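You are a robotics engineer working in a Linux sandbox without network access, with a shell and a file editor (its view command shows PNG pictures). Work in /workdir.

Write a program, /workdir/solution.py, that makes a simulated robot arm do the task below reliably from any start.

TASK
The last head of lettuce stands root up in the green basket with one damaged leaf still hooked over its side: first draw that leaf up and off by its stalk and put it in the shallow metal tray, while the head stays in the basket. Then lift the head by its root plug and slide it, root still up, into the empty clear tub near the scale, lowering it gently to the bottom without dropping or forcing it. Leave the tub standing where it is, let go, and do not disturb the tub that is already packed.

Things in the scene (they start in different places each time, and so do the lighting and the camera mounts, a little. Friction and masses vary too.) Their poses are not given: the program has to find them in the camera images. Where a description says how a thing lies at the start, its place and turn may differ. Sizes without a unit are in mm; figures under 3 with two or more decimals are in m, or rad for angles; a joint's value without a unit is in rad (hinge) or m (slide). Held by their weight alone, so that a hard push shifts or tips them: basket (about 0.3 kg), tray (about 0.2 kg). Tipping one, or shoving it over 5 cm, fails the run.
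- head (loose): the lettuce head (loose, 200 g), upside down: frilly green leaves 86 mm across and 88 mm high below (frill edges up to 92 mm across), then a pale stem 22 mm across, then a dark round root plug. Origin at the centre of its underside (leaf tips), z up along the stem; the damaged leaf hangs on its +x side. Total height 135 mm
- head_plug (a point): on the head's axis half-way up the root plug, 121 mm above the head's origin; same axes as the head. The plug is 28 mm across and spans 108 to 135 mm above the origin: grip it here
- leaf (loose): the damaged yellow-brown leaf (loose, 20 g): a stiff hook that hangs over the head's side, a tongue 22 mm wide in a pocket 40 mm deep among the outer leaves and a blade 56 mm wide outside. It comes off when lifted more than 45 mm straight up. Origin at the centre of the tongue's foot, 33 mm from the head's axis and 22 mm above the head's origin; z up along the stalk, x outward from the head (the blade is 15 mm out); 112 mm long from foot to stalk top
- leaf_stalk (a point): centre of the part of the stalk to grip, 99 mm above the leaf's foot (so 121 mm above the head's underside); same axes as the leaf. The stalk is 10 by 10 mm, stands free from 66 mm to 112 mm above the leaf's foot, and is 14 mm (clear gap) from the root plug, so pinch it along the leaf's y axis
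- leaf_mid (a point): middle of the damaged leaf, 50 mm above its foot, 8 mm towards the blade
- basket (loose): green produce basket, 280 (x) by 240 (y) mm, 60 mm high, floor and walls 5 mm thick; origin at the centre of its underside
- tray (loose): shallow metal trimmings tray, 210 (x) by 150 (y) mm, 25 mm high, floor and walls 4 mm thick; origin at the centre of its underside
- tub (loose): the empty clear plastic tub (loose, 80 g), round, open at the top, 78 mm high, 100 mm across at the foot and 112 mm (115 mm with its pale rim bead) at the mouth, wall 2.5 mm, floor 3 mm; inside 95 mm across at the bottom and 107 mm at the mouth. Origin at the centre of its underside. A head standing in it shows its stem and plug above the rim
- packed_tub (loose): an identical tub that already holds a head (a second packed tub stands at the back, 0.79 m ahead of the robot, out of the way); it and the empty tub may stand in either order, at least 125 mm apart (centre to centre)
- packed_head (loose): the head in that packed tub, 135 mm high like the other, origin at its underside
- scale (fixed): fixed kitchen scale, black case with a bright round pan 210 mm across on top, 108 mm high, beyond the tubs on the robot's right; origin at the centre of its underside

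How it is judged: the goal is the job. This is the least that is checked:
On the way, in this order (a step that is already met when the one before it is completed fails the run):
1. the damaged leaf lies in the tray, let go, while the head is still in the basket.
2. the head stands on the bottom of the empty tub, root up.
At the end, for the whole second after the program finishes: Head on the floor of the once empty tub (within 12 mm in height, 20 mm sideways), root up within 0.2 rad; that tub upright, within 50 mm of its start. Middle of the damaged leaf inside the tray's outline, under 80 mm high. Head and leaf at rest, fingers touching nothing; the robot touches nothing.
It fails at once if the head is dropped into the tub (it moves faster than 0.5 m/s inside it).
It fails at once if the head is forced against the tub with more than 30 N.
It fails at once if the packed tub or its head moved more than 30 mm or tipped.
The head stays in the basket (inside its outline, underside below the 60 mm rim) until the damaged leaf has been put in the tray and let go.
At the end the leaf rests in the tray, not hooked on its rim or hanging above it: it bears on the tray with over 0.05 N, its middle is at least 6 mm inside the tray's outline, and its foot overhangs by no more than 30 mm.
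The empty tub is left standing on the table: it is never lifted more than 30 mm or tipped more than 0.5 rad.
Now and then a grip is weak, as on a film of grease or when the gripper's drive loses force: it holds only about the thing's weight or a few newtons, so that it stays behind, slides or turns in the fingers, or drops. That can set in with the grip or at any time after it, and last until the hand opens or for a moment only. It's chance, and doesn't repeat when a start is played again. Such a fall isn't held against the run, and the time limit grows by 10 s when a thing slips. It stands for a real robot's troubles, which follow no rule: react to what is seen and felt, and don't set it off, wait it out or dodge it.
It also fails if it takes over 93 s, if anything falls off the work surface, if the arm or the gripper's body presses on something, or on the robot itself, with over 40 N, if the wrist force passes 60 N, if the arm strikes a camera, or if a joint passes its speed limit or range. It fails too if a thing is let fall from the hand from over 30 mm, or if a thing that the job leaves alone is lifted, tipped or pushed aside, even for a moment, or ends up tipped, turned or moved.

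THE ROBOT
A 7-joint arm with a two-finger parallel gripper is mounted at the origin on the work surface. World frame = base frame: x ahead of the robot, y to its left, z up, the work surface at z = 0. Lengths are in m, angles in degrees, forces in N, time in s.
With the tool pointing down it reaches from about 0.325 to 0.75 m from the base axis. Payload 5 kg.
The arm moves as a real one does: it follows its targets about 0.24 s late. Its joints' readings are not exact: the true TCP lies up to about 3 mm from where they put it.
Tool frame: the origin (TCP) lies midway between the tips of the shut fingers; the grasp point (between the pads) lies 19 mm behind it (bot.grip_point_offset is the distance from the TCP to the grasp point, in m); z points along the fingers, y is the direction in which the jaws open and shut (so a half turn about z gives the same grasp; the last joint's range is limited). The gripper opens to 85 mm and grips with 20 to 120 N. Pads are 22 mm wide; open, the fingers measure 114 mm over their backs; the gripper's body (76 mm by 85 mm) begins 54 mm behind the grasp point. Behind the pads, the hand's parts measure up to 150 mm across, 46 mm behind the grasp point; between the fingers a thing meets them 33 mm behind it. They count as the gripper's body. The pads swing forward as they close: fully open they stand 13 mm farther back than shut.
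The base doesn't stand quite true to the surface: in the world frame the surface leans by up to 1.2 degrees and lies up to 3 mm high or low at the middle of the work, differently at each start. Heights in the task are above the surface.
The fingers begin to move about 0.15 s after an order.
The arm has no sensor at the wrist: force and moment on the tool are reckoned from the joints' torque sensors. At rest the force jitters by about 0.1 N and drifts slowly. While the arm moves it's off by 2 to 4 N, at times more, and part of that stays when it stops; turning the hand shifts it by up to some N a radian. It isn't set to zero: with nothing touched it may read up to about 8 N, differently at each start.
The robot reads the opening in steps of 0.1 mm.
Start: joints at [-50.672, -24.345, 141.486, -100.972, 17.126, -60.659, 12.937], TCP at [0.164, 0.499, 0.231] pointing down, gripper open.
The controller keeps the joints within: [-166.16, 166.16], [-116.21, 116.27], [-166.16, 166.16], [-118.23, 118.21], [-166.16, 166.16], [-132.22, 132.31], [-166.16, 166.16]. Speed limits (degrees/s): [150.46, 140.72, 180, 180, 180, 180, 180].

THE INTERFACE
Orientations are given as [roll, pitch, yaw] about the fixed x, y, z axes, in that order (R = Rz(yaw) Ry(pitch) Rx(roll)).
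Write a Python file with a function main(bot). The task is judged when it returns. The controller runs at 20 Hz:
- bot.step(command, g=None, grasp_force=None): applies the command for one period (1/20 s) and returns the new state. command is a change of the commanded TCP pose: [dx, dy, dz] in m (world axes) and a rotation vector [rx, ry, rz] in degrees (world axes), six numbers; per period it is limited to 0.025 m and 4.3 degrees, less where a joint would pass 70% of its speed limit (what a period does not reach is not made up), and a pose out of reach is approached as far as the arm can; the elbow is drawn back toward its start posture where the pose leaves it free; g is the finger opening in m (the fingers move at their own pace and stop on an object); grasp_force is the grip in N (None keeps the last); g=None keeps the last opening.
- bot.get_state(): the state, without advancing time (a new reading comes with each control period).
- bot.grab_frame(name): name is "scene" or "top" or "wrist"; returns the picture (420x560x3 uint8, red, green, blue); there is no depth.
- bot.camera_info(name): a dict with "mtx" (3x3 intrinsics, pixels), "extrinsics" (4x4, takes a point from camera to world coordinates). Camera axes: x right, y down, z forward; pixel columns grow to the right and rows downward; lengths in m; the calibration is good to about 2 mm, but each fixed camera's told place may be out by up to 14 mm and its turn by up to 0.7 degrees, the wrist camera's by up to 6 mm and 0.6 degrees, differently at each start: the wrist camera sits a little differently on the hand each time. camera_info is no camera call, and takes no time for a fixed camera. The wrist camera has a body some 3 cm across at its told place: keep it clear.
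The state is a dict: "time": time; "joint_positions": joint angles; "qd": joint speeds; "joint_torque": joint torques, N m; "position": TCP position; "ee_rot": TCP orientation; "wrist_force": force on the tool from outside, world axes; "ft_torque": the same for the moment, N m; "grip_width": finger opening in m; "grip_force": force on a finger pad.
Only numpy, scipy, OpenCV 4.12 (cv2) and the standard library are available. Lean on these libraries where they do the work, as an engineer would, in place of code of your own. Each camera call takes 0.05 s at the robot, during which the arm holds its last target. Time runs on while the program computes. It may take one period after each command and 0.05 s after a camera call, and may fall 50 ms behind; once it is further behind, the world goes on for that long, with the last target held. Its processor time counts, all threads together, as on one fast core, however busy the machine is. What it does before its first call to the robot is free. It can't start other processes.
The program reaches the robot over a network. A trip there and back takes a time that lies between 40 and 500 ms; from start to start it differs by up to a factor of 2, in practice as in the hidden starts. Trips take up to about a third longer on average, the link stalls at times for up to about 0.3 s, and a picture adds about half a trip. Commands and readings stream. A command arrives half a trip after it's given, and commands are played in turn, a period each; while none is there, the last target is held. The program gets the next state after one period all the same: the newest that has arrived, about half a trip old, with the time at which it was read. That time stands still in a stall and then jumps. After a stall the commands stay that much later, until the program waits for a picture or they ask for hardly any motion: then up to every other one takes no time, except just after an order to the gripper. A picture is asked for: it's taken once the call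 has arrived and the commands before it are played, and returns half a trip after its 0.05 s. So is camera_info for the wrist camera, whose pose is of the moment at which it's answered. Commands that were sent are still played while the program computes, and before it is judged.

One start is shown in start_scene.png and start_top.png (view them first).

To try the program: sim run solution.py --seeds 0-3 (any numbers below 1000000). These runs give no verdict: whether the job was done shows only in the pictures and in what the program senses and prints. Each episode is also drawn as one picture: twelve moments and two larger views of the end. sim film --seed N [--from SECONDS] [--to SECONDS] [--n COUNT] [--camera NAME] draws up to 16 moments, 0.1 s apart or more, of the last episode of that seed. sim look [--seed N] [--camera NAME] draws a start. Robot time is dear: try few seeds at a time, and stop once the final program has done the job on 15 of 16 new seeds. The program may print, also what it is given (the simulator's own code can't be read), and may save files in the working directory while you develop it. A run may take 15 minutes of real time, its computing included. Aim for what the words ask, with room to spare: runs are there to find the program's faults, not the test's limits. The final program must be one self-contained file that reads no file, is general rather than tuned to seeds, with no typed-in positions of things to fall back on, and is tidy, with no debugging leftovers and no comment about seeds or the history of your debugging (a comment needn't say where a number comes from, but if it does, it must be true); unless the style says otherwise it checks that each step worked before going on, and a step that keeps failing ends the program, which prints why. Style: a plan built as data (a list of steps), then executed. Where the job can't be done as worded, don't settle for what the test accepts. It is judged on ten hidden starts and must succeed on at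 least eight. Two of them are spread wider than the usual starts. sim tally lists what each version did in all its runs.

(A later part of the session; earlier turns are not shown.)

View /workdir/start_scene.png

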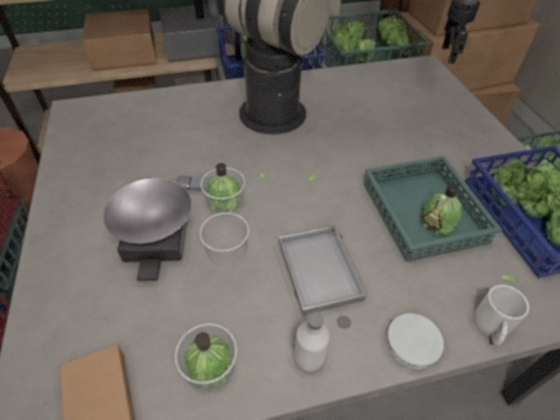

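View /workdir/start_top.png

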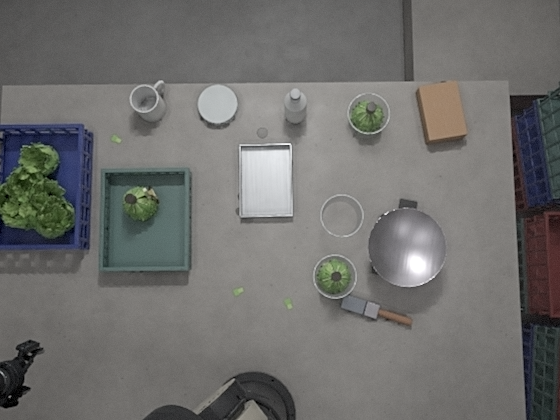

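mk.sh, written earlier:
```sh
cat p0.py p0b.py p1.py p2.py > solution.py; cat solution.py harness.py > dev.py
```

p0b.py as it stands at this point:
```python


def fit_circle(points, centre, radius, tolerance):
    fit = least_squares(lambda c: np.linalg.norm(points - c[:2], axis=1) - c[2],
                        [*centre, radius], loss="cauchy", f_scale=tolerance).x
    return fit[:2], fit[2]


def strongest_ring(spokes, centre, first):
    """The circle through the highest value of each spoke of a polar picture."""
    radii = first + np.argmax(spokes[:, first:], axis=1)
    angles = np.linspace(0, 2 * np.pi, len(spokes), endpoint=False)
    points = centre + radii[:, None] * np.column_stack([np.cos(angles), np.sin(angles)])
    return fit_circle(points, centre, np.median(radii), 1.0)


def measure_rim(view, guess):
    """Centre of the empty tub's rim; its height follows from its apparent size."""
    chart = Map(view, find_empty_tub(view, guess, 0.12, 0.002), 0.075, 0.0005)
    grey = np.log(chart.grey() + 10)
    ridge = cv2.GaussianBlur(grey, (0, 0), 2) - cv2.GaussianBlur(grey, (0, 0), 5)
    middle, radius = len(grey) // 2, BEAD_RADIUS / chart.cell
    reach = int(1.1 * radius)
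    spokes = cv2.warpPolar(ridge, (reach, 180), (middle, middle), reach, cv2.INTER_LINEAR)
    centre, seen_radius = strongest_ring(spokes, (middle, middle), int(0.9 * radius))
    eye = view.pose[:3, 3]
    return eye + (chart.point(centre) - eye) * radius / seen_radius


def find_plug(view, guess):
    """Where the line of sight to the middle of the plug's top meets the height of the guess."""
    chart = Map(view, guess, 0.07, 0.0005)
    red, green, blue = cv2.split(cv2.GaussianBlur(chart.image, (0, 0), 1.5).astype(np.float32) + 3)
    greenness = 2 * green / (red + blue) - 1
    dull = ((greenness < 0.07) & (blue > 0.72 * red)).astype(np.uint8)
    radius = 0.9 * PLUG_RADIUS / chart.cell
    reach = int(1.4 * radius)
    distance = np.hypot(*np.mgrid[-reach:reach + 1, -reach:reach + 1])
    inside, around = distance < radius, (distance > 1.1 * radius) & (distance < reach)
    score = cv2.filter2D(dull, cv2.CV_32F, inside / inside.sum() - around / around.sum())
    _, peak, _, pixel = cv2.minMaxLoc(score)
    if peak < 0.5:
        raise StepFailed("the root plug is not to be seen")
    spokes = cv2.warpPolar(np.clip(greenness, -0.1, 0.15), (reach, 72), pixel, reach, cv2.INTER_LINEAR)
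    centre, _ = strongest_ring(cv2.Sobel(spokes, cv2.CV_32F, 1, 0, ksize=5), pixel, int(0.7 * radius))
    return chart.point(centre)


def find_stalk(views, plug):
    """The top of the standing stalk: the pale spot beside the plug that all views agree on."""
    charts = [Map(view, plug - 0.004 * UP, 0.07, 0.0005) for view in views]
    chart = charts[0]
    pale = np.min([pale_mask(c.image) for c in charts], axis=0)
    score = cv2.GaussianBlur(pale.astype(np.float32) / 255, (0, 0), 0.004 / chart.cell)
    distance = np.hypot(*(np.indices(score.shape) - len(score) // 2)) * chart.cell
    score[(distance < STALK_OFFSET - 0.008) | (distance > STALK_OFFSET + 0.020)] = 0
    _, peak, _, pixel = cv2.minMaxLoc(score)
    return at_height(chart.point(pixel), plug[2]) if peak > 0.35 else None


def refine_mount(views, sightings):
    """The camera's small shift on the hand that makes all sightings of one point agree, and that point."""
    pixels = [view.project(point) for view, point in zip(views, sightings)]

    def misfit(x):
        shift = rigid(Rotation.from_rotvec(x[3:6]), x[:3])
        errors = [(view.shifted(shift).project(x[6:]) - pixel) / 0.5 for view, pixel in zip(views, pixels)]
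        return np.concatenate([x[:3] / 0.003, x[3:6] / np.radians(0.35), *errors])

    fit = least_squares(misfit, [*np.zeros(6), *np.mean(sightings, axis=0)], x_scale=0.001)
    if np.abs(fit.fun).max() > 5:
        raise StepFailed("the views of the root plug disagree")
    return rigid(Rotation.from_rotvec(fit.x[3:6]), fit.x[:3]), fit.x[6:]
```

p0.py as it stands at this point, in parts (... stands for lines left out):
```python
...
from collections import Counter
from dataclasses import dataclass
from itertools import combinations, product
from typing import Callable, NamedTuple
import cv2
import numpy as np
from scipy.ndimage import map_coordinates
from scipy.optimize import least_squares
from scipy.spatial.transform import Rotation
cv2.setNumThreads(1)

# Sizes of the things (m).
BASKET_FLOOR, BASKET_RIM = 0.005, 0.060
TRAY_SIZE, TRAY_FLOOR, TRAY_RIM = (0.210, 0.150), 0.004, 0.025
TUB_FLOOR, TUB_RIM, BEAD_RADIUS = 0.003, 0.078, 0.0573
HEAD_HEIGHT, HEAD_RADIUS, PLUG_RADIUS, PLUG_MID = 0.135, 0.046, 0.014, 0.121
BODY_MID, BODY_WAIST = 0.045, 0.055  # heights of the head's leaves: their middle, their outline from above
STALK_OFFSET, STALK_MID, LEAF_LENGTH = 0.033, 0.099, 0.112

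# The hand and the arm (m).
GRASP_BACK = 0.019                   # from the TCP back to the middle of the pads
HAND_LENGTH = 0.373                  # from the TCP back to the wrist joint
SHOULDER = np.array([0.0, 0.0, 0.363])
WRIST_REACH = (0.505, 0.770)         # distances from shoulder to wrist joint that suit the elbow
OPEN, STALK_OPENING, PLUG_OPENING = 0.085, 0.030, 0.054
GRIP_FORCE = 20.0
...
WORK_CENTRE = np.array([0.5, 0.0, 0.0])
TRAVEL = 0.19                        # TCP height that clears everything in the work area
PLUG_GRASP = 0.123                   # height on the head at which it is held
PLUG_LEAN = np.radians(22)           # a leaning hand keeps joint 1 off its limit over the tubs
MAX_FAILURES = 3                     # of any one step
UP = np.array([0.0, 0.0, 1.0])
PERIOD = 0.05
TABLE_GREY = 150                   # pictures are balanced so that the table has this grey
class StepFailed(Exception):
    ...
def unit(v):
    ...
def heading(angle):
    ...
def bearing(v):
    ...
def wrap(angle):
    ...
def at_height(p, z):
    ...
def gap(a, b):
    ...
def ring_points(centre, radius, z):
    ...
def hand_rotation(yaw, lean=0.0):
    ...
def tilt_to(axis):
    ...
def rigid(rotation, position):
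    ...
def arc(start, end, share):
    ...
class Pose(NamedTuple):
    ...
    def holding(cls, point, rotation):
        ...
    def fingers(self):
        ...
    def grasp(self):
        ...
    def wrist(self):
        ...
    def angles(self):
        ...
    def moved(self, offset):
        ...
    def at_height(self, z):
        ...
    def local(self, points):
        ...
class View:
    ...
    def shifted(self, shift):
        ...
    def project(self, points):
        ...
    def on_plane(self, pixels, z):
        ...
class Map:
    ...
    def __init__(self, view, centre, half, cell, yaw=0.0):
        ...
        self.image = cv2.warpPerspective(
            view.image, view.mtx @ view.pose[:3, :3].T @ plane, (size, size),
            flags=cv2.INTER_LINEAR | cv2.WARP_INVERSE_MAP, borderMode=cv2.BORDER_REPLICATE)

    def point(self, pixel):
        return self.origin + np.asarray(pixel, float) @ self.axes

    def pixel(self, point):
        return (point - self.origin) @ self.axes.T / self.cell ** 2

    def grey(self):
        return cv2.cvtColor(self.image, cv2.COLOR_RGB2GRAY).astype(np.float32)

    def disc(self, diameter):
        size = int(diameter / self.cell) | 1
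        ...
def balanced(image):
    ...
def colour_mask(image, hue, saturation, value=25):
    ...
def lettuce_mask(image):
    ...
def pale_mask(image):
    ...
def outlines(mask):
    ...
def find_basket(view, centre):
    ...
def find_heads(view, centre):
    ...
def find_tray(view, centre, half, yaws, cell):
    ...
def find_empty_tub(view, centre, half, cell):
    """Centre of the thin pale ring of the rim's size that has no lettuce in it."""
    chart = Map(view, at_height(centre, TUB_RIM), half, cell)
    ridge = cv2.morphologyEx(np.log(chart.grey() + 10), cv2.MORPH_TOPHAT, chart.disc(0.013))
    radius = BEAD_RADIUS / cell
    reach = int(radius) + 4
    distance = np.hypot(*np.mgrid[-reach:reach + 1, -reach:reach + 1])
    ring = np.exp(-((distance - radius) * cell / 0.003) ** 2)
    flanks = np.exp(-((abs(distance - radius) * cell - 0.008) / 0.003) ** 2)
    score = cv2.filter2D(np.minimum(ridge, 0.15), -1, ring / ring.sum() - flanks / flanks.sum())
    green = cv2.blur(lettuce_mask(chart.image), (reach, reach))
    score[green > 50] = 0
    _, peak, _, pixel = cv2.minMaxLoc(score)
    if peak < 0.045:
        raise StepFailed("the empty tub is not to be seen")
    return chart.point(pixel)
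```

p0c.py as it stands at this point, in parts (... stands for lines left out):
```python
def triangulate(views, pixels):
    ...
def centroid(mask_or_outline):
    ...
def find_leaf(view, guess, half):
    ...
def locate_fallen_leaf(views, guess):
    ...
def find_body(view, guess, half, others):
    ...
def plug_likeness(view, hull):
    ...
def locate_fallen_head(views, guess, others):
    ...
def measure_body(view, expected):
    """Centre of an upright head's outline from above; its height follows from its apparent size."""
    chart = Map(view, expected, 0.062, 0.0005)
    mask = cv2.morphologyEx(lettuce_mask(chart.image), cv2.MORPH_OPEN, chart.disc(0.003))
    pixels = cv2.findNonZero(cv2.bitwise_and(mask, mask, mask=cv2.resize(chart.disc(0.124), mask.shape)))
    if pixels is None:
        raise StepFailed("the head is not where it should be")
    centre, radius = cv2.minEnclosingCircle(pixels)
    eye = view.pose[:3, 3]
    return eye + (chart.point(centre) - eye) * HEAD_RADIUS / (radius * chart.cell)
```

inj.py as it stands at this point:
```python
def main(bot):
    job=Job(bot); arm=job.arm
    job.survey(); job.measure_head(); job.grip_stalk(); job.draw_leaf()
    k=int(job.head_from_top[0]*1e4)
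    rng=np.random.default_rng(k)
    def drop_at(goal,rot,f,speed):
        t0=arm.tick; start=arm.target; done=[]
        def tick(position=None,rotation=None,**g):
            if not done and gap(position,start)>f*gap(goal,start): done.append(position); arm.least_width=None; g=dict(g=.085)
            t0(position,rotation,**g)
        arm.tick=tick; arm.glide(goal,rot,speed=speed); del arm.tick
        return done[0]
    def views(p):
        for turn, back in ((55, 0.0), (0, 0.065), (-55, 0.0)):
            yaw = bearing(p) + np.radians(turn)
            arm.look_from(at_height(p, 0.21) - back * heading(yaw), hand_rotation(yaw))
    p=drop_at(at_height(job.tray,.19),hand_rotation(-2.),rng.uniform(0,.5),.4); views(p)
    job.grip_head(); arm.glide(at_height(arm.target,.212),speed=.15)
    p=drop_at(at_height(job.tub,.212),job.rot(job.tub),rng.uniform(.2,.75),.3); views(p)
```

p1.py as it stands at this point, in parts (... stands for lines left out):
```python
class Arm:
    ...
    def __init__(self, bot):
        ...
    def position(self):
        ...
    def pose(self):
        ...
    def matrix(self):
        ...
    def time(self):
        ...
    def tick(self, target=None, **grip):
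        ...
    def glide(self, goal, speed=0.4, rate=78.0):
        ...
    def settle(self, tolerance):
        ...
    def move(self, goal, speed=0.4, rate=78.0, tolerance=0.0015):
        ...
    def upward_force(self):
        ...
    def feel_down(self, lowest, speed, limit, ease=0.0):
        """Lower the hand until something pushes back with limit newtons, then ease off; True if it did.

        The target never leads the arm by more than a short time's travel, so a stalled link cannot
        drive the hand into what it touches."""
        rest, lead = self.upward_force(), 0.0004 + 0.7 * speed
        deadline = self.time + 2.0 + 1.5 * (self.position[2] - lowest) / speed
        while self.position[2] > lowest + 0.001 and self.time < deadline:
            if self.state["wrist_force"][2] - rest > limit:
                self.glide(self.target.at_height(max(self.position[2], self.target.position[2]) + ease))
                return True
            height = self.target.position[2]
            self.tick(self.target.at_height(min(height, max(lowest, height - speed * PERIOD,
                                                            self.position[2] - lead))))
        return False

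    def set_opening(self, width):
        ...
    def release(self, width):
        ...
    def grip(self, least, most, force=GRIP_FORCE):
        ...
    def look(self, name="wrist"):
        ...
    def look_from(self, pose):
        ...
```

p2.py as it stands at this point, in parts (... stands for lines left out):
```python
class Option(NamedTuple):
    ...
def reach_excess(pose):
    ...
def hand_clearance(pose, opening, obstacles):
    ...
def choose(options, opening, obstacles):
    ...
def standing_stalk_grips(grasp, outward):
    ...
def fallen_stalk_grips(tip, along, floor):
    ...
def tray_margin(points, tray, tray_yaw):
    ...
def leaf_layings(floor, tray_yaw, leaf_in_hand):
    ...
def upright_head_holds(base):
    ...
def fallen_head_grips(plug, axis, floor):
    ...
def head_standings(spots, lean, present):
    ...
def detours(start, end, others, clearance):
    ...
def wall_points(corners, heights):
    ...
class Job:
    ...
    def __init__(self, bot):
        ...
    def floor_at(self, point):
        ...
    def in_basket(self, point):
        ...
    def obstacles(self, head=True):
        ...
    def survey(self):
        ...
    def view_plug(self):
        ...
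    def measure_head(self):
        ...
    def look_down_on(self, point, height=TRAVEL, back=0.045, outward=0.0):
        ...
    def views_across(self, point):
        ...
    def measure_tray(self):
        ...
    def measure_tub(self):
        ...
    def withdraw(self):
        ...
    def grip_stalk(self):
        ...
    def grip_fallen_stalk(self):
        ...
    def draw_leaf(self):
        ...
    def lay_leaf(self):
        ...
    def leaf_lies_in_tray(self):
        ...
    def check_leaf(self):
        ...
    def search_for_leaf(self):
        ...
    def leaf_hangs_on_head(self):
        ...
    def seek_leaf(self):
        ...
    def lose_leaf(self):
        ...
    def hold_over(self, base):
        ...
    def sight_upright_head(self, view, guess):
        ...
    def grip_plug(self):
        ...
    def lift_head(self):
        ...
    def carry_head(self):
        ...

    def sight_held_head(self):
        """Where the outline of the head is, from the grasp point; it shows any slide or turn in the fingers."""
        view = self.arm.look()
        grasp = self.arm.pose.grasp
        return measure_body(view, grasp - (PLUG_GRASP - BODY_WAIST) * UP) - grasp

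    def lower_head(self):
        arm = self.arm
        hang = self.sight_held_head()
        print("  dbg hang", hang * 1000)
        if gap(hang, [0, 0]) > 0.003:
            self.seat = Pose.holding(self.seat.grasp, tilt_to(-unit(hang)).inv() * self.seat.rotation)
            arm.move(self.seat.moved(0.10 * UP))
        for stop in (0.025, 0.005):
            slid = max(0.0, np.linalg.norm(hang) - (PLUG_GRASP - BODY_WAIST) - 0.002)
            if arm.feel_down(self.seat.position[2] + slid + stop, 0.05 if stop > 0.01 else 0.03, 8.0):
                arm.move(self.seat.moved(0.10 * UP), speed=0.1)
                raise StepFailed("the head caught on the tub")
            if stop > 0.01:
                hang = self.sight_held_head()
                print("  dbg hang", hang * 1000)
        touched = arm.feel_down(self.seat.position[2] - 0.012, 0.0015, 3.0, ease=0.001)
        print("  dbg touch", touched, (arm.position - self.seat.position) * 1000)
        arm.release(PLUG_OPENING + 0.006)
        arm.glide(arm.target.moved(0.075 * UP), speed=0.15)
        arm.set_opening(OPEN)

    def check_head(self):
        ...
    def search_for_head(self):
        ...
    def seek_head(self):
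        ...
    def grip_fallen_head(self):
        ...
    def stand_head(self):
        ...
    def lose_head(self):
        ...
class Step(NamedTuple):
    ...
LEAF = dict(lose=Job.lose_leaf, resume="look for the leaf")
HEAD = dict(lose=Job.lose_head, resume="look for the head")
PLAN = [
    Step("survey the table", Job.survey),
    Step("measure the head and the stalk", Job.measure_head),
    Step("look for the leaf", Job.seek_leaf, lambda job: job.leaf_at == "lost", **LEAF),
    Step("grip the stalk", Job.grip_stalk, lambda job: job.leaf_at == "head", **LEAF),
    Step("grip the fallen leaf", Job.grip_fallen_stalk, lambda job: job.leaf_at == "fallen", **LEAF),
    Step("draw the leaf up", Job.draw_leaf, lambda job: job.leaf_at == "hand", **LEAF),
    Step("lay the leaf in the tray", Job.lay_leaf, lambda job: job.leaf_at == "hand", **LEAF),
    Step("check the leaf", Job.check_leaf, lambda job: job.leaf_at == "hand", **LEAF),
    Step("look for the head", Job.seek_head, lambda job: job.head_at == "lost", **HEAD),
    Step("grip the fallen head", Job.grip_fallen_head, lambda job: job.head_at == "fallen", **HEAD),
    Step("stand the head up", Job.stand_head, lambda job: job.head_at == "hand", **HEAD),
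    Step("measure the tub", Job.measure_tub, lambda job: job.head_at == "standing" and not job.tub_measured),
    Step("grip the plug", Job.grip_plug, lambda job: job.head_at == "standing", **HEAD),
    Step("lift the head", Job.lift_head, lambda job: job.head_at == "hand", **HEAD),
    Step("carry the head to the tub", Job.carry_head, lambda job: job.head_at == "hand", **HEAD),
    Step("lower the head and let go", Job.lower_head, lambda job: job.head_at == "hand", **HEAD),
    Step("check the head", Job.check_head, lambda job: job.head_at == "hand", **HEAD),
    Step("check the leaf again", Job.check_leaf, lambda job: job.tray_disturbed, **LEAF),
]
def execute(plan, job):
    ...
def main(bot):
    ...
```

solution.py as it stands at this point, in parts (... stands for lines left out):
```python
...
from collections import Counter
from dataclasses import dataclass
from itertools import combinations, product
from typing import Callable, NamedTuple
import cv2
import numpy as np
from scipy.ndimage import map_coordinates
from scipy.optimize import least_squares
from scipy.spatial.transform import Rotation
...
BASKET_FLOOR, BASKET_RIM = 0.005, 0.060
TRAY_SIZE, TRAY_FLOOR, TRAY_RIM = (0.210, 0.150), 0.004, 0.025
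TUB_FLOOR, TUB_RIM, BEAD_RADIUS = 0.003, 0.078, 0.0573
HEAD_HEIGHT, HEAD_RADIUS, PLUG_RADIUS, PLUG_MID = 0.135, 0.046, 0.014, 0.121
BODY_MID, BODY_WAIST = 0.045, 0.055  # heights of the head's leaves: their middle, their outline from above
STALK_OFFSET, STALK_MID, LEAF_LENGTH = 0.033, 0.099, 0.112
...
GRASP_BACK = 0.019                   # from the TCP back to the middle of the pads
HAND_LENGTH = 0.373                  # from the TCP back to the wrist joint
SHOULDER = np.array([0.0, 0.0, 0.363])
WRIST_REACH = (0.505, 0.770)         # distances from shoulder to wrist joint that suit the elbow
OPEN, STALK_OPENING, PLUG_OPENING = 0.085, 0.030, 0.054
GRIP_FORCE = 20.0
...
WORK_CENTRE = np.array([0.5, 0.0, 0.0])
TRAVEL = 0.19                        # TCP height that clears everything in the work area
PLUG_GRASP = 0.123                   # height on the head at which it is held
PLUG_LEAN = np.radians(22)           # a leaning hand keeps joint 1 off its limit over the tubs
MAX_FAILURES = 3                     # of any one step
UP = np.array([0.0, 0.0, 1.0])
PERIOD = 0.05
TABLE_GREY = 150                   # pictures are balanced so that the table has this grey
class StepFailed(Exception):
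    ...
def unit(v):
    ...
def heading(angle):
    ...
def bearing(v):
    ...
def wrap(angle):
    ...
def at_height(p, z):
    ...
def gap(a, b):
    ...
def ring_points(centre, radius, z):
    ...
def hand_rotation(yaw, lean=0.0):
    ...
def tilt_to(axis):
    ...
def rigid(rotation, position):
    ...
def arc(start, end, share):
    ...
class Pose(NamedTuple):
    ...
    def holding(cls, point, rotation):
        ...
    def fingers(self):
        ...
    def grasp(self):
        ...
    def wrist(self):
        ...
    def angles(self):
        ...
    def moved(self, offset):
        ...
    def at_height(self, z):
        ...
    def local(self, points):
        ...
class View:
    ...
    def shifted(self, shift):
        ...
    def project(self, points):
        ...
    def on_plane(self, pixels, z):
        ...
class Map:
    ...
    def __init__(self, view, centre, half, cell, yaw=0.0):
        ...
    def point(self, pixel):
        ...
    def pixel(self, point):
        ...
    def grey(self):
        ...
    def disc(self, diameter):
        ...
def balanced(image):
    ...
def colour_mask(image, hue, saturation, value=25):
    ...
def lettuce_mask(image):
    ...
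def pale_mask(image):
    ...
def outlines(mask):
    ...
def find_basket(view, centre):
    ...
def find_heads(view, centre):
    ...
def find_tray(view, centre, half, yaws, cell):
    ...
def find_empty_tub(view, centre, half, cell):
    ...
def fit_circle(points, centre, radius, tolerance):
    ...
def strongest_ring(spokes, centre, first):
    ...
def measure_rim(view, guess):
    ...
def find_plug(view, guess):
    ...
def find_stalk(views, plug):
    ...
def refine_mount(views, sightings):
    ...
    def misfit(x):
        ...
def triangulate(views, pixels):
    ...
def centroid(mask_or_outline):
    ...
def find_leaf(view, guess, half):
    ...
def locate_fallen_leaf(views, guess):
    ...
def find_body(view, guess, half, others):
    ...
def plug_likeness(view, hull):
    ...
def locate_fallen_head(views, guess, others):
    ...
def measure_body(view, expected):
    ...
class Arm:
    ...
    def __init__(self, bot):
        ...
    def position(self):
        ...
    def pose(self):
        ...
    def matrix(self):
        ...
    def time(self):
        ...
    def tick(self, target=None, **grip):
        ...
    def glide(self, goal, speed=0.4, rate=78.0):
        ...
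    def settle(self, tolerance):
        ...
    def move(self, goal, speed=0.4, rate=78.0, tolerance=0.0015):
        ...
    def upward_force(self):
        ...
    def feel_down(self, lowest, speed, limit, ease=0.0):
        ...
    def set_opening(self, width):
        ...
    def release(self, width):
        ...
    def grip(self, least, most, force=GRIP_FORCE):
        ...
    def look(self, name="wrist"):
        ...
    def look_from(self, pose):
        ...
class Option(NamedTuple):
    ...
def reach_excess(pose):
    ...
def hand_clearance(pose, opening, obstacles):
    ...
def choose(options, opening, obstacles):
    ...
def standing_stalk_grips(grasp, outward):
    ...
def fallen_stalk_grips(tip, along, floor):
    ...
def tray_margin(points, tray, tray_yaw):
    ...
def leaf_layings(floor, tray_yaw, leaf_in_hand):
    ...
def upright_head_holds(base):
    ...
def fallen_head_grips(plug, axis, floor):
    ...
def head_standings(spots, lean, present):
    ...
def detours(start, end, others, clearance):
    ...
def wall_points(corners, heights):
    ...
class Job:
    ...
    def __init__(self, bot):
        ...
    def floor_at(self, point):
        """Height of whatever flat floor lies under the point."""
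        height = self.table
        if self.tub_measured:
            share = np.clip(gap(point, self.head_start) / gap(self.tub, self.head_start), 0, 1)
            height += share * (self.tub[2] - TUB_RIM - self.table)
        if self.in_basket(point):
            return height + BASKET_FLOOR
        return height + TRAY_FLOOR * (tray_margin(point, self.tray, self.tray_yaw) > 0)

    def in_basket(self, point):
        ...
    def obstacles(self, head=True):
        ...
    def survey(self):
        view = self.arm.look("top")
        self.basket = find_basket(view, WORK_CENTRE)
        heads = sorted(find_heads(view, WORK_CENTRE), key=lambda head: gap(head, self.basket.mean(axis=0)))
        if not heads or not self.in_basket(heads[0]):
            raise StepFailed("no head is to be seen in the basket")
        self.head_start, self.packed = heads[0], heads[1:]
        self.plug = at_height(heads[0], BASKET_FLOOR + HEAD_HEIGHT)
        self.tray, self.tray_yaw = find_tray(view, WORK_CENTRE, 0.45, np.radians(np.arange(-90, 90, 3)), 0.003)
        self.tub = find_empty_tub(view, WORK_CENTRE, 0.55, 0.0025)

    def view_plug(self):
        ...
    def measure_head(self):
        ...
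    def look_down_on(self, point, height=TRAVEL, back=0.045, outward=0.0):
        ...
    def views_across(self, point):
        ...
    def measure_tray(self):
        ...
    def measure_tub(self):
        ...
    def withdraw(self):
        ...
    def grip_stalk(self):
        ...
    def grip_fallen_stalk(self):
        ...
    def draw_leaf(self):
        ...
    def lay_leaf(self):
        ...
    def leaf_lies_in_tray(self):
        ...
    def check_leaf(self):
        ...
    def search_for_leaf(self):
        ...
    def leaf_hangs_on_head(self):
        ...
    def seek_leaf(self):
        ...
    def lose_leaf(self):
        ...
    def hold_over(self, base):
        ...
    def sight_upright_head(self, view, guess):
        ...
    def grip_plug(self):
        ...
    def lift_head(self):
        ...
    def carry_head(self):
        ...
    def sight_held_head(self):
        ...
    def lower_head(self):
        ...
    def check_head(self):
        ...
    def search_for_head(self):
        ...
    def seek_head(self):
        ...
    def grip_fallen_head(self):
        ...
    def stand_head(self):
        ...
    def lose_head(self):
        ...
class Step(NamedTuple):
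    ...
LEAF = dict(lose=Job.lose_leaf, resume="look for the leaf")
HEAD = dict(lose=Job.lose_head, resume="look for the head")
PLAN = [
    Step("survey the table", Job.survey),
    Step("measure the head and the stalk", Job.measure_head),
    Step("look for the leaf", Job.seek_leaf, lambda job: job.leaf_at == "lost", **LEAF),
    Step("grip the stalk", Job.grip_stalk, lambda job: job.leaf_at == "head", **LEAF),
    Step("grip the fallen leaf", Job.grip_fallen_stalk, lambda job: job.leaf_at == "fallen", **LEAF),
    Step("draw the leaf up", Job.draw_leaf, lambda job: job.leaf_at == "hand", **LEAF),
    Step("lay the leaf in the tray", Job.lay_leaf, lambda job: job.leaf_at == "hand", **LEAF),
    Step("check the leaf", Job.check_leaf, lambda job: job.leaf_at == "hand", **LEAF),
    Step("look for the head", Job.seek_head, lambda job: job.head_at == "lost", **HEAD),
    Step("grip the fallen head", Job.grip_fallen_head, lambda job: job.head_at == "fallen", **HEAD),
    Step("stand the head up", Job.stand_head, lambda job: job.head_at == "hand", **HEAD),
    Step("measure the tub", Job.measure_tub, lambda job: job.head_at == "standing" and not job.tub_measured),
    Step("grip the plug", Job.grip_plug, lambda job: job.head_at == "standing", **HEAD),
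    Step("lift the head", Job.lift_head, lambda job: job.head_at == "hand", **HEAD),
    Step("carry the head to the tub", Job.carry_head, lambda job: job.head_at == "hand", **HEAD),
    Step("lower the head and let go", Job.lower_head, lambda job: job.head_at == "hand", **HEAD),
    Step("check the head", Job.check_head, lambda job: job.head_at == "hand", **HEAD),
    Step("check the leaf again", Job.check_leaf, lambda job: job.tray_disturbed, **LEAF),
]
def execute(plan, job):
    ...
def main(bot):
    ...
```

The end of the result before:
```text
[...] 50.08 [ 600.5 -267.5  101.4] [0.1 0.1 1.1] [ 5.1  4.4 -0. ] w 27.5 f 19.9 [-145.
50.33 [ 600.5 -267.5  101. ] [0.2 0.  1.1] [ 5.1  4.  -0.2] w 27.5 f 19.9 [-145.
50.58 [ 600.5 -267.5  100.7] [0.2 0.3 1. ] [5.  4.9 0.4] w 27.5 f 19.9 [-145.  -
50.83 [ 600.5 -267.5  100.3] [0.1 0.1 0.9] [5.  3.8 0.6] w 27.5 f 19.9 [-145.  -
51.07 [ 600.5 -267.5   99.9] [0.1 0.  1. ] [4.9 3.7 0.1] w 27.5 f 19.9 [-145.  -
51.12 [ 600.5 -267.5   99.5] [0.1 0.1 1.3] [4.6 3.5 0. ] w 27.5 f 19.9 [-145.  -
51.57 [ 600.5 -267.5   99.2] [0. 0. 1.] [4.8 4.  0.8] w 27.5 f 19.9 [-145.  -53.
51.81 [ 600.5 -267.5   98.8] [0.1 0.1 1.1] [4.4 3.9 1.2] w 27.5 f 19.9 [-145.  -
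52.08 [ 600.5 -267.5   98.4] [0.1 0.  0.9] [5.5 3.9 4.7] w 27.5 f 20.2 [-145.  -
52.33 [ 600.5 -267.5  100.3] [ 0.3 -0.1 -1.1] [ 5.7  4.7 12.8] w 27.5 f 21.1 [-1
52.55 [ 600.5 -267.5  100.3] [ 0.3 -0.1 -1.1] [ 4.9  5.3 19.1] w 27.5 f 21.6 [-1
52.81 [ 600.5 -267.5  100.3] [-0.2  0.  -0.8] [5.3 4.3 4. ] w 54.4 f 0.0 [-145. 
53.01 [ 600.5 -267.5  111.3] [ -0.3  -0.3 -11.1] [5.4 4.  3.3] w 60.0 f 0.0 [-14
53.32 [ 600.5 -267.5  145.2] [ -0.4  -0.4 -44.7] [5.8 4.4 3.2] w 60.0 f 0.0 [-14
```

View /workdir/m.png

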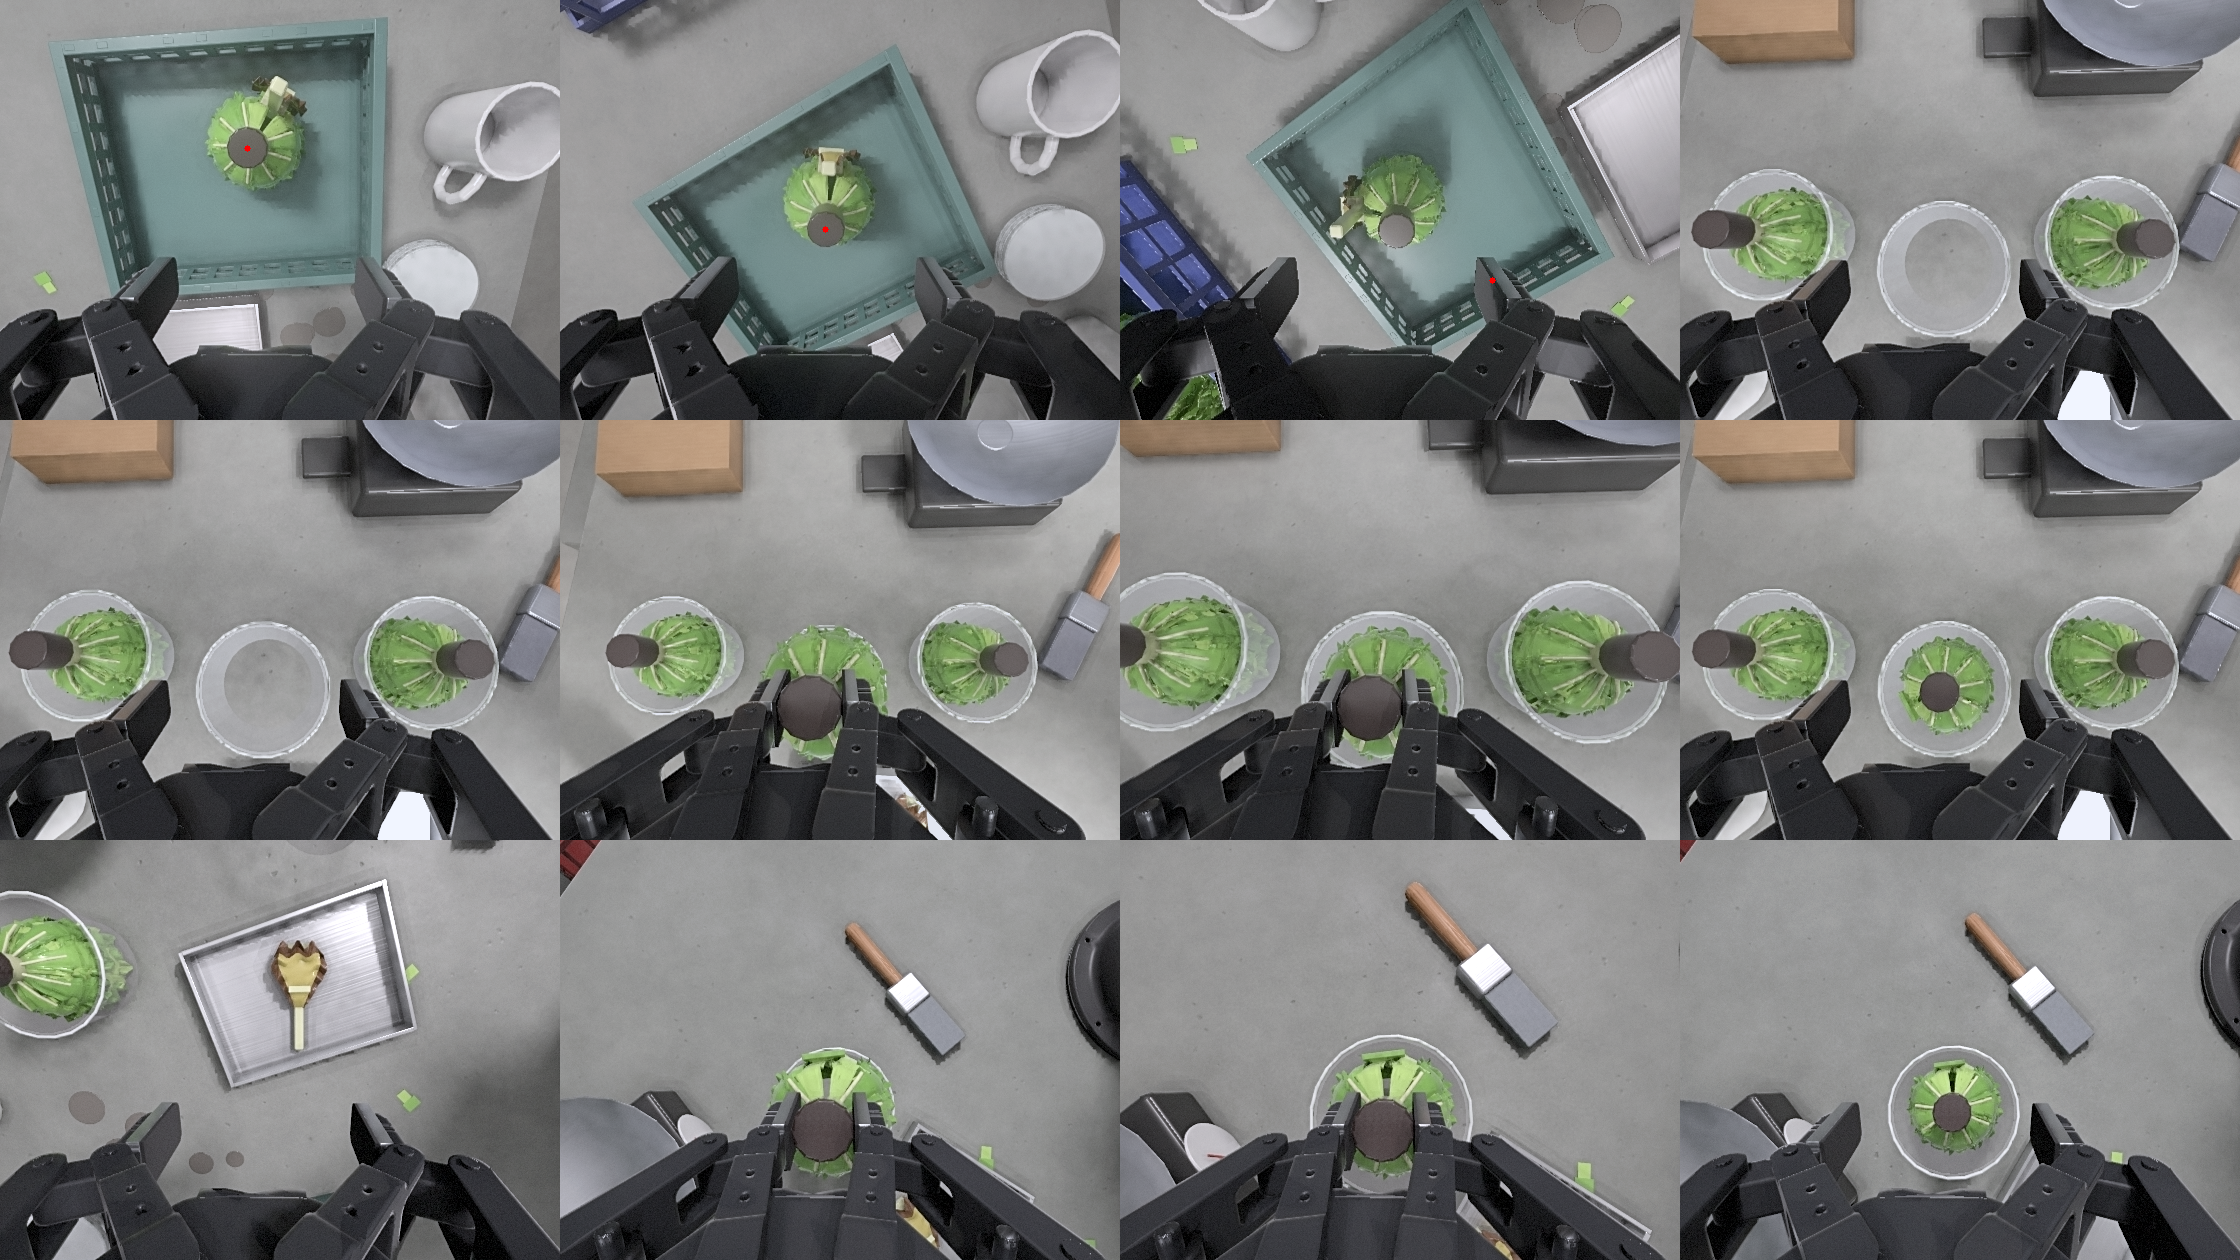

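```bash
cd /workdir; python3 - <<'E'
s=open('p0b.py').read()
a=s.index("def find_plug"); b=s.index("def find_stalk")
s=s[:a]+'''def find_plug(view, guess):
    """Where the line of sight to the middle of the plug's top meets the height of the guess."""
    chart = Map(view, guess, 0.075, 0.0005)
    red, green, blue = cv2.split(cv2.GaussianBlur(chart.image, (0, 0), 1.5).astype(np.float32) + 3)
    greenness = np.clip(np.maximum(green / red, 0.9 * green / blue), 0.95, 1.15)
    radius = 0.9 * PLUG_RADIUS / chart.cell
    reach = int(1.4 * radius)
    distance = np.hypot(*np.mgrid[-reach:reach + 1, -reach:reach + 1])
    inside, around = distance < radius, (distance > 1.1 * radius) & (distance < reach)
    score = cv2.filter2D((greenness < 1.04).astype(np.float32), -1, inside / inside.sum() - around / around.sum())
    leaves_near = cv2.blur(lettuce_mask(chart.image), (4 * reach, 4 * reach)) > 40
    _, peak, _, pixel = cv2.minMaxLoc(score * leaves_near * (chart.distances() < 0.055))
    if peak < 0.45:
        raise StepFailed("the root plug is not to be seen")
    spokes = cv2.warpPolar(greenness, (reach, 72), pixel, reach, cv2.INTER_LINEAR)
    centre, _ = strongest_ring(cv2.Sobel(spokes, cv2.CV_32F, 1, 0, ksize=5), pixel, int(0.7 * radius))
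    global PK; PK=peak
    return chart.point(centre)


'''+s[b:]
s=s.replace("distance = np.hypot(*(np.indices(score.shape) - len(score) // 2)) * chart.cell","distance = chart.distances()")
s=s.replace("    if np.abs(fit.fun).max() > 5:","    global RES; RES=fit.fun\n    if np.abs(fit.fun).max() > 5:")
s=s.replace("    return at_height(chart.point(pixel), plug[2])","    global SP; SP=peak\n    return at_height(chart.point(pixel), plug[2])")
open('p0b.py','w').write(s)
s=open('p0.py').read()
s=s.replace('''    def pixel(self, point):
        return (point - self.origin) @ self.axes.T / self.cell ** 2
''','''    def distances(self):
        """Of every cell from the middle."""
        return np.hypot(*(np.indices(self.image.shape[:2]) - len(self.image) // 2)) * self.cell
''').replace("if peak < 0.045:","global TP; TP=peak\n    if peak < 0.02:")
s=s.replace("BODY_MID, BODY_WAIST = 0.045, 0.055  # heights of the head's leaves: their middle, their outline from above","BODY_MID = 0.045                     # height of the middle of the head's leaves\nBODY_WAIST, WAIST_RADIUS = 0.055, 0.0425  # height and radius of their outline from above")
open('p0.py','w').write(s)
s=open('p0c.py').read()
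a=s.index("    pixels = cv2.findNonZero")
s=s[:a]+'''    pixels = np.argwhere((mask > 0) & (chart.distances() < 0.062))[:, ::-1].astype(np.float32)
    if len(pixels) * chart.cell ** 2 < 0.0005:
        raise StepFailed("the head is not where it should be")
    centre, radius = cv2.minEnclosingCircle(pixels)
    spokes = cv2.warpPolar(mask, (int(radius), 180), centre, int(radius), cv2.INTER_NEAREST)
    radii = np.max(np.where(spokes > 0, np.arange(int(radius)), 0), axis=1)
    rim = spoke_points(centre, radii)[radii > 0.82 * radius]
    centre, radius = fit_circle(rim, centre, radius, 0.002 / chart.cell)
    eye = view.pose[:3, 3]
    return eye + (chart.point(centre) - eye) * WAIST_RADIUS / (radius * chart.cell)
'''
open('p0c.py','w').write(s)
s=open('p0b.py').read()
a=s.index("def strongest_ring"); b=s.index("def measure_rim")
s=s[:a]+'''def spoke_points(centre, radii):
    angles = np.linspace(0, 2 * np.pi, len(radii), endpoint=False)
    return centre + radii[:, None] * np.column_stack([np.cos(angles), np.sin(angles)])


def strongest_ring(spokes, centre, first):
    """The circle through the highest value of each spoke of a polar picture."""
    radii = first + np.argmax(spokes[:, first:], axis=1)
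    return fit_circle(spoke_points(centre, radii), centre, np.median(radii), 1.0)


'''+s[b:]
open('p0b.py','w').write(s)
E
sh mk.sh; cat > t7.py <<'E'
import solution as so
from solution import *
import pickle,glob,os
np.set_printoptions(precision=1,suppress=True,linewidth=200)
for f in sorted(glob.glob('d/drop_*')+glob.glob('d/r_*'),key=os.path.getmtime):
    log,views,d=pickle.load(open(f,'rb'))
    if len(views)<4: continue
    V=[View(balanced(v[1]),*v[2:4]) for v in views]; g=at_height(d.get('head_start',d.get('head_from_top')),.14); P=[];pk=[]
    for v in V[1:4]: g=find_plug(v,g); P.append(g); pk.append(round(so.PK,2))
    sh,p=refine_mount(V[1:4],P); s=find_stalk([v.shifted(sh) for v in V[1:4]],p)
    print(f,pk,so.RES[6:],p*1e3,'oldz %.1f'%(d.get('table',0)*1e3+140),'stalk %.2f %.1f'%(so.SP,gap(s,p)*1e3))
    for v,w in zip(V,views):
        wd=[x[2]['grip_width'] for x in log if x[2]['time']<=w[0]+.06][-1:]
        H=w[4]
        if wd and .025<wd[0]<.03:
            g=H[:3,3]-.019*H[:3,2]; print('    hang',(measure_body(v,g-.068*UP)-g)*1e3)
        elif wd and wd[0]>.08 and gap(H[:3,3],d['tub'])<.03 and w[0]<32:
            r=measure_rim(v,d['tub']); print('    rim %.3f'%so.TP,r*1e3)
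E
python3 t7.py
```

```text
d/r_649_98.pkl [1.0, 0.99, 0.99] [ 0.2  0.2 -0.6 -0.1  0.3 -0.2] [636.7  96.4 143.3] oldz 143.0 stalk 0.60 44.0
    rim 0.061 [ 594.8 -353.9   76.9]
    hang [ -0.5  -0.7 -62.8]
    hang [ -0.7  -0.4 -65.8]
    hang [ -1.1   0.1 -66.3]
d/r_420_307.pkl [0.98, 0.94, 0.93] [ 0.1  0.2 -0.4 -0.1  0.3 -0.2] [406.6 303.9 142.3] oldz 141.7 stalk 0.60 42.3
    rim 0.042 [ 585.6 -356.2   69.2]
    hang [ -0.1  -1.  -62.4]
    hang [ -1.    0.4 -67.5]
    hang [ -1.4   0.9 -67.1]
d/r_546_283.pkl [0.93, 0.81, 0.92] [-0.5 -0.2  0.8 -0.2 -0.3  0.4] [554.1 271.3 138.6] oldz 138.0 stalk 0.61 43.3
    rim 0.067 [ 536.2 -369.4   74.9]
    hang [ -1.2  -1.  -60.1]
d/drop_566_123.pkl [0.96, 0.97, 0.97] [ 0.6  0.4 -1.2 -0.   0.6 -0.4] [573.4 133.9 142.2] oldz 141.4 stalk 0.55 44.3
    hang [ -1.4  -0.8 -58.9]
d/drop_549_288.pkl [0.79, 0.82, 0.79] [-0.4 -0.2  0.7  0.  -0.4  0.2] [557.3 296.6 133.8] oldz 133.0 stalk 0.55 43.7
    hang [ -0.9  -2.1 -65.6]
d/drop_594_212.pkl [0.96, 0.94, 0.94] [ 0.2  0.1 -0.2  0.1  0.  -0.1] [593.2 217.8 138.9] oldz 138.5 stalk 0.58 43.0
    hang [  6.3  -5.1 -42.2]
d/r_543_185.pkl [0.99, 0.99, 1.0] [-0.4 -0.2  0.7 -0.1 -0.3  0.3] [543.7 182.2 144.2] oldz 143.7 stalk 0.56 44.3
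    hang [ -0.1   0.1 -62.1]
d/r_627_229.pkl [0.85, 0.84, 0.93] [-0.3  0.1  0.2 -0.1 -0.1  0. ] [611.8 220.7 131.3] oldz 140.0 stalk 0.63 44.1
d/r_359_264.pkl [0.96, 0.99, 0.97] [-0.   0.   0.1 -0.  -0.   0. ] [355.3 280.7 137.8] oldz 137.1 stalk 0.64 43.1
    rim 0.067 [ 544.5 -325.4   75.2]
    hang [  0.3  -1.1 -67. ]
    hang [  0.7  -1.5 -68.1]
d/r_505_232.pkl [0.91, 0.9, 0.91] [-0.6  0.   0.8 -0.2 -0.1  0.2] [499.8 246.  137.2] oldz 136.4 stalk 0.50 41.5
    rim 0.075 [ 551.3 -323.6   76.5]
    hang [ -2.1  -2.3 -61.7]
    hang [ -2.5  -2.2 -61.2]
d/r_606_123.pkl [0.91, 0.93, 0.92] [-0.1 -0.1  0.1  0.1  0.1 -0. ] [607.3 119.7 134.5] oldz 133.2 stalk 0.64 44.2
    rim 0.039 [ 599.1 -260.7   71.7]
    rim 0.044 [ 599.7 -260.4   72.5]
    hang [ -2.   -2.5 -63.8]
    hang [ -2.3  -2.1 -65.6]
d/r_554_265.pkl [0.87, 0.91, 0.93] [ 0.3 -0.  -0.5  0.1  0.1 -0.2] [574.2 276.5 131. ] oldz 130.6 stalk 0.45 43.0
    rim 0.046 [ 328.7 -288.8   70.6]
    hang [ -2.2  -0.2 -68.5]
    hang [ -2.7  -0.5 -67.6]
d/r_584_194.pkl [0.97, 0.99, 0.97] [-0.3  0.1  0.3 -0.2 -0.1  0.1] [581.4 192.7 141.3] oldz 139.9 stalk 0.52 42.4
    rim 0.071 [ 672.8 -221.1   82.1]
    hang [  1.   -3.3 -67.5]
    hang [  0.2  -0.3 -66.9]
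```

```bash
cd /workdir; python3 - <<'E'
import re
for f in ('p0.py','p0b.py'):
    s=open(f).read(); s=re.sub(r"global (PK|RES|SP|TP); .*\n    ","",s); open(f,'w').write(s)
s=open('p0.py').read()
s=s.replace("BODY_WAIST, WAIST_RADIUS = 0.055,","BODY_WAIST, WAIST_RADIUS = 0.057,"); open('p0.py','w').write(s)
s=open('p1.py').read()
s=s.replace("0.0004 + 0.7 * speed","0.0003 + 0.62 * speed").replace("2.0 + 1.5 * (self","2.0 + 2.0 * (self"); open('p1.py','w').write(s)
s=open('p2.py').read()
a=s.index("        hang = self.sight_held_head()"); b=s.index('        print("  dbg touch"')
s=s[:a]+'''        hang = self.sight_held_head()
        print("  dbg hang", hang * 1000)
        if gap(hang, [0, 0]) > 0.005:
            self.seat = Pose.holding(self.seat.grasp, tilt_to(-unit(hang)).inv() * self.seat.rotation)
            arm.move(self.seat.moved(0.10 * UP))
        self.descend_to(0.025, hang, speed=0.05)
        self.descend_to(0.0065, self.sight_held_head(), speed=0.025)
        touched = arm.feel_down(self.seat.position[2] - 0.012, 0.0013, 2.7, ease=0.001)
'''+s[b:]
s=s.replace('''    def lower_head(self):''','''    def descend_to(self, height, hang, speed):
        """Lower the head to that height over the tub's floor, allowing amply for a slide in the fingers."""
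        slid = max(0.0, np.linalg.norm(hang) - (PLUG_GRASP - BODY_WAIST))
        if self.arm.feel_down(self.seat.position[2] + height + slid + min(slid, 0.004), speed, 8.0):
            self.arm.move(self.seat.moved(0.10 * UP), speed=0.1)
            raise StepFailed("the head caught on the tub")

    def lower_head(self):''')
open('p2.py','w').write(s)
E
cat > inj.py <<'E'


def _inject():
    t0=Arm.tick; st=dict(n=0,at=None,k=0)
    def tick(self,target=None,**g):
        j=_jobs[0]
        if self.held_width and (self.held_width>.02)==(WHAT=='head') and st['k']==0:
            if st['at'] is None: st['at']=np.random.default_rng(int(j.head_start[0]*100)).integers(*SPAN)
            st['n']+=1
            if st['n']>=st['at']: st['k']=1; print('  inject',st['at'],self.position); g=dict(g=self.held_width+.012)
        elif 0<st['k']<6:
            st['k']+=1
            if st['k']==6: g=dict(g=0.0)
        t0(self,target,**g)
    Arm.tick=tick
_inject()
E
cat >> mk.sh <<'E'
(cat dev.py inj.py; echo "WHAT='head'; SPAN=(30,62)") > ih.py; (cat dev.py inj.py; echo "WHAT='leaf'; SPAN=(25,55)") > il.py
E
sh mk.sh; sim run ih.py --seeds 9,13,14,15 | grep -v 'drawn\|printed\|survey\|stalk: done\|leaf.*: done'
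```

```text
seed 9: ran (61.66 s, 0.34 s of it while the program computed)
  peaks (forces smoothed over 0.04 s; joint_speed as a share of its limit): {'wrist_N': 11.17, 'joint_speed': 0.47}
     29.3 s  measure the tub: done
     35.1 s  grip the plug: done
     36.3 s  lift the head: done
      inject 44 [0.628 0.19  0.208]
     38.2 s  carry the head to the tub: failed, it slipped out of the fingers
      dbg 0.92 3 0.078 [ 0.662 -0.069  0.045] [-0.     0.     0.002]
     45.8 s  look for the head: done
     45.8 s  grip the fallen head: failed, no pose is both within reach and clear
      dbg 0.91 3 0.078 [ 0.661 -0.069  0.044] [-0.     0.    -0.001]
     52.9 s  look for the head: done
     52.9 s  grip the fallen head: failed, no pose is both within reach and clear
      dbg 0.91 3 0.078 [ 0.662 -0.069  0.044] [-0.     0.    -0.001]
     60.1 s  look for the head: done
     60.1 s  grip the fallen head: failed, no pose is both within reach and clear
    Giving up: 'grip the fallen head' keeps failing (no pose is both within reach and clear).
    d/r_627_229.pkl qmin [-153.  -75.  123. -106.   -1.  -88.  -64.] qmax [-51. -24. 161. -40.  41. -49. 144.] {'table': np.float64(-0.008744668216195958), 'tub': array([ 0.668, -0.191,  0.074]), 'fallen_head': (array([ 0.671, -0.147,  0.043]), array([ 0.11 , -0.994, -0.011]))}
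seed 13: ran (74.12 s, 0.22 s of it while the program computed)
  peaks (forces smoothed over 0.04 s; joint_speed as a share of its limit): {'wrist_N': 14.35, 'joint_speed': 0.38}
     28.2 s  measure the tub: done
     34.7 s  grip the plug: done
     35.8 s  lift the head: done
      inject 33 [0.469 0.298 0.208]
     37.3 s  carry the head to the tub: failed, it slipped out of the fingers
      dbg 0.89 3 0.086 [0.48  0.266 0.054] [0.001 0.001 0.002]
     45.1 s  look for the head: done
     50.1 s  grip the plug: done
     51.2 s  lift the head: done
     54.6 s  carry the head to the tub: done
      dbg hang [ -1.24   -0.615 -66.491]
      dbg touch True [ 0.078  0.011 -1.655]
     71.5 s  lower the head and let go: done
      dbg final [ 0.958 -0.481  0.   ] 1.4014244022959519
     72.6 s  check the head: done
    The leaf lies in the tray and the head stands in the tub.
    d/r_478_310.pkl qmin [-145.  -77.  127. -111.   -6.  -69.  -62.] qmax [-51. -18. 154. -80.  45. -46. 140.] {'table': np.float64(0.0010568100881712993), 'tub': array([ 0.549, -0.24 ,  0.077]), 'fallen_head': (array([0.481, 0.267, 0.14 ]), array([0.007, 0.012, 1.   ]))}
seed 14: ran (86.27 s, 0.32 s of it while the program computed)
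  peaks (forces smoothed over 0.04 s; joint_speed as a share of its limit): {'wrist_N': 15.29, 'joint_speed': 0.47}
     28.1 s  measure the tub: done
     34.1 s  grip the plug: done
     35.2 s  lift the head: done
      inject 42 [0.525 0.12  0.212]
     37.1 s  carry the head to the tub: failed, it slipped out of the fingers
      dbg 0.51 3 0.081 [ 0.573 -0.055  0.053] [ 0.004  0.    -0.006]
     44.1 s  look for the head: done
     52.0 s  grip the fallen head: done
     58.4 s  stand the head up: done
     66.2 s  grip the plug: done
     67.4 s  lift the head: done
     70.6 s  carry the head to the tub: done
      dbg hang [  0.708  -0.861 -63.723]
      dbg touch True [ 0.023 -0.314  1.436]
     81.9 s  lower the head and let go: done
      dbg final [-0.252 -0.306  0.   ] 0.5219168817990825
     82.7 s  check the head: done
    The leaf lies in the tray and the head stands in the tub.
    d/r_513_156.pkl qmin [-159.  -84.  110. -117.   -1.  -98.  -92.] qmax [-51. -19. 163. -66.  47. -45. 145.] {'table': np.float64(-0.0042814930300190636), 'tub': array([ 0.595, -0.28 ,  0.077]), 'fallen_head': (array([ 0.571, -0.136,  0.049]), array([-0.023, -0.999, -0.042]))}
seed 15: ran (85.58 s, 0.26 s of it while the program computed)
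  peaks (forces smoothed over 0.04 s; joint_speed as a share of its limit): {'wrist_N': 11.5, 'joint_speed': 0.52}
     27.4 s  measure the tub: done
     33.0 s  grip the plug: done
     34.0 s  lift the head: done
      inject 44 [0.643 0.192 0.214]
     36.1 s  carry the head to the tub: failed, it slipped out of the fingers
      dbg 0.85 3 0.08 [ 0.58  -0.014  0.061] [-0.    -0.001 -0.001]
     43.6 s  look for the head: done
     49.2 s  grip the fallen head: done
     56.4 s  stand the head up: done
     62.6 s  grip the plug: done
     63.6 s  lift the head: done
     66.4 s  carry the head to the tub: done
      dbg hang [  3.177   3.208 -32.534]
      dbg touch True [ 0.125 -0.105 -0.43 ]
     81.0 s  lower the head and let go: done
      dbg final [ 0.826 -0.202  0.   ] 2.057955922157732
     81.9 s  check the head: done
    The leaf lies in the tray and the head stands in the tub.
    d/r_637_247.pkl qmin [-160.  -85.  120. -117.   -2.  -81.  -64.] qmax [-51. -21. 165. -51. 117. -28. 120.] {'table': np.float64(0.004532408961429872), 'tub': array([ 0.514, -0.166,  0.076]), 'fallen_head': (array([0.502, 0.   , 0.055]), array([-0.981,  0.176, -0.082]))}
4 run
```

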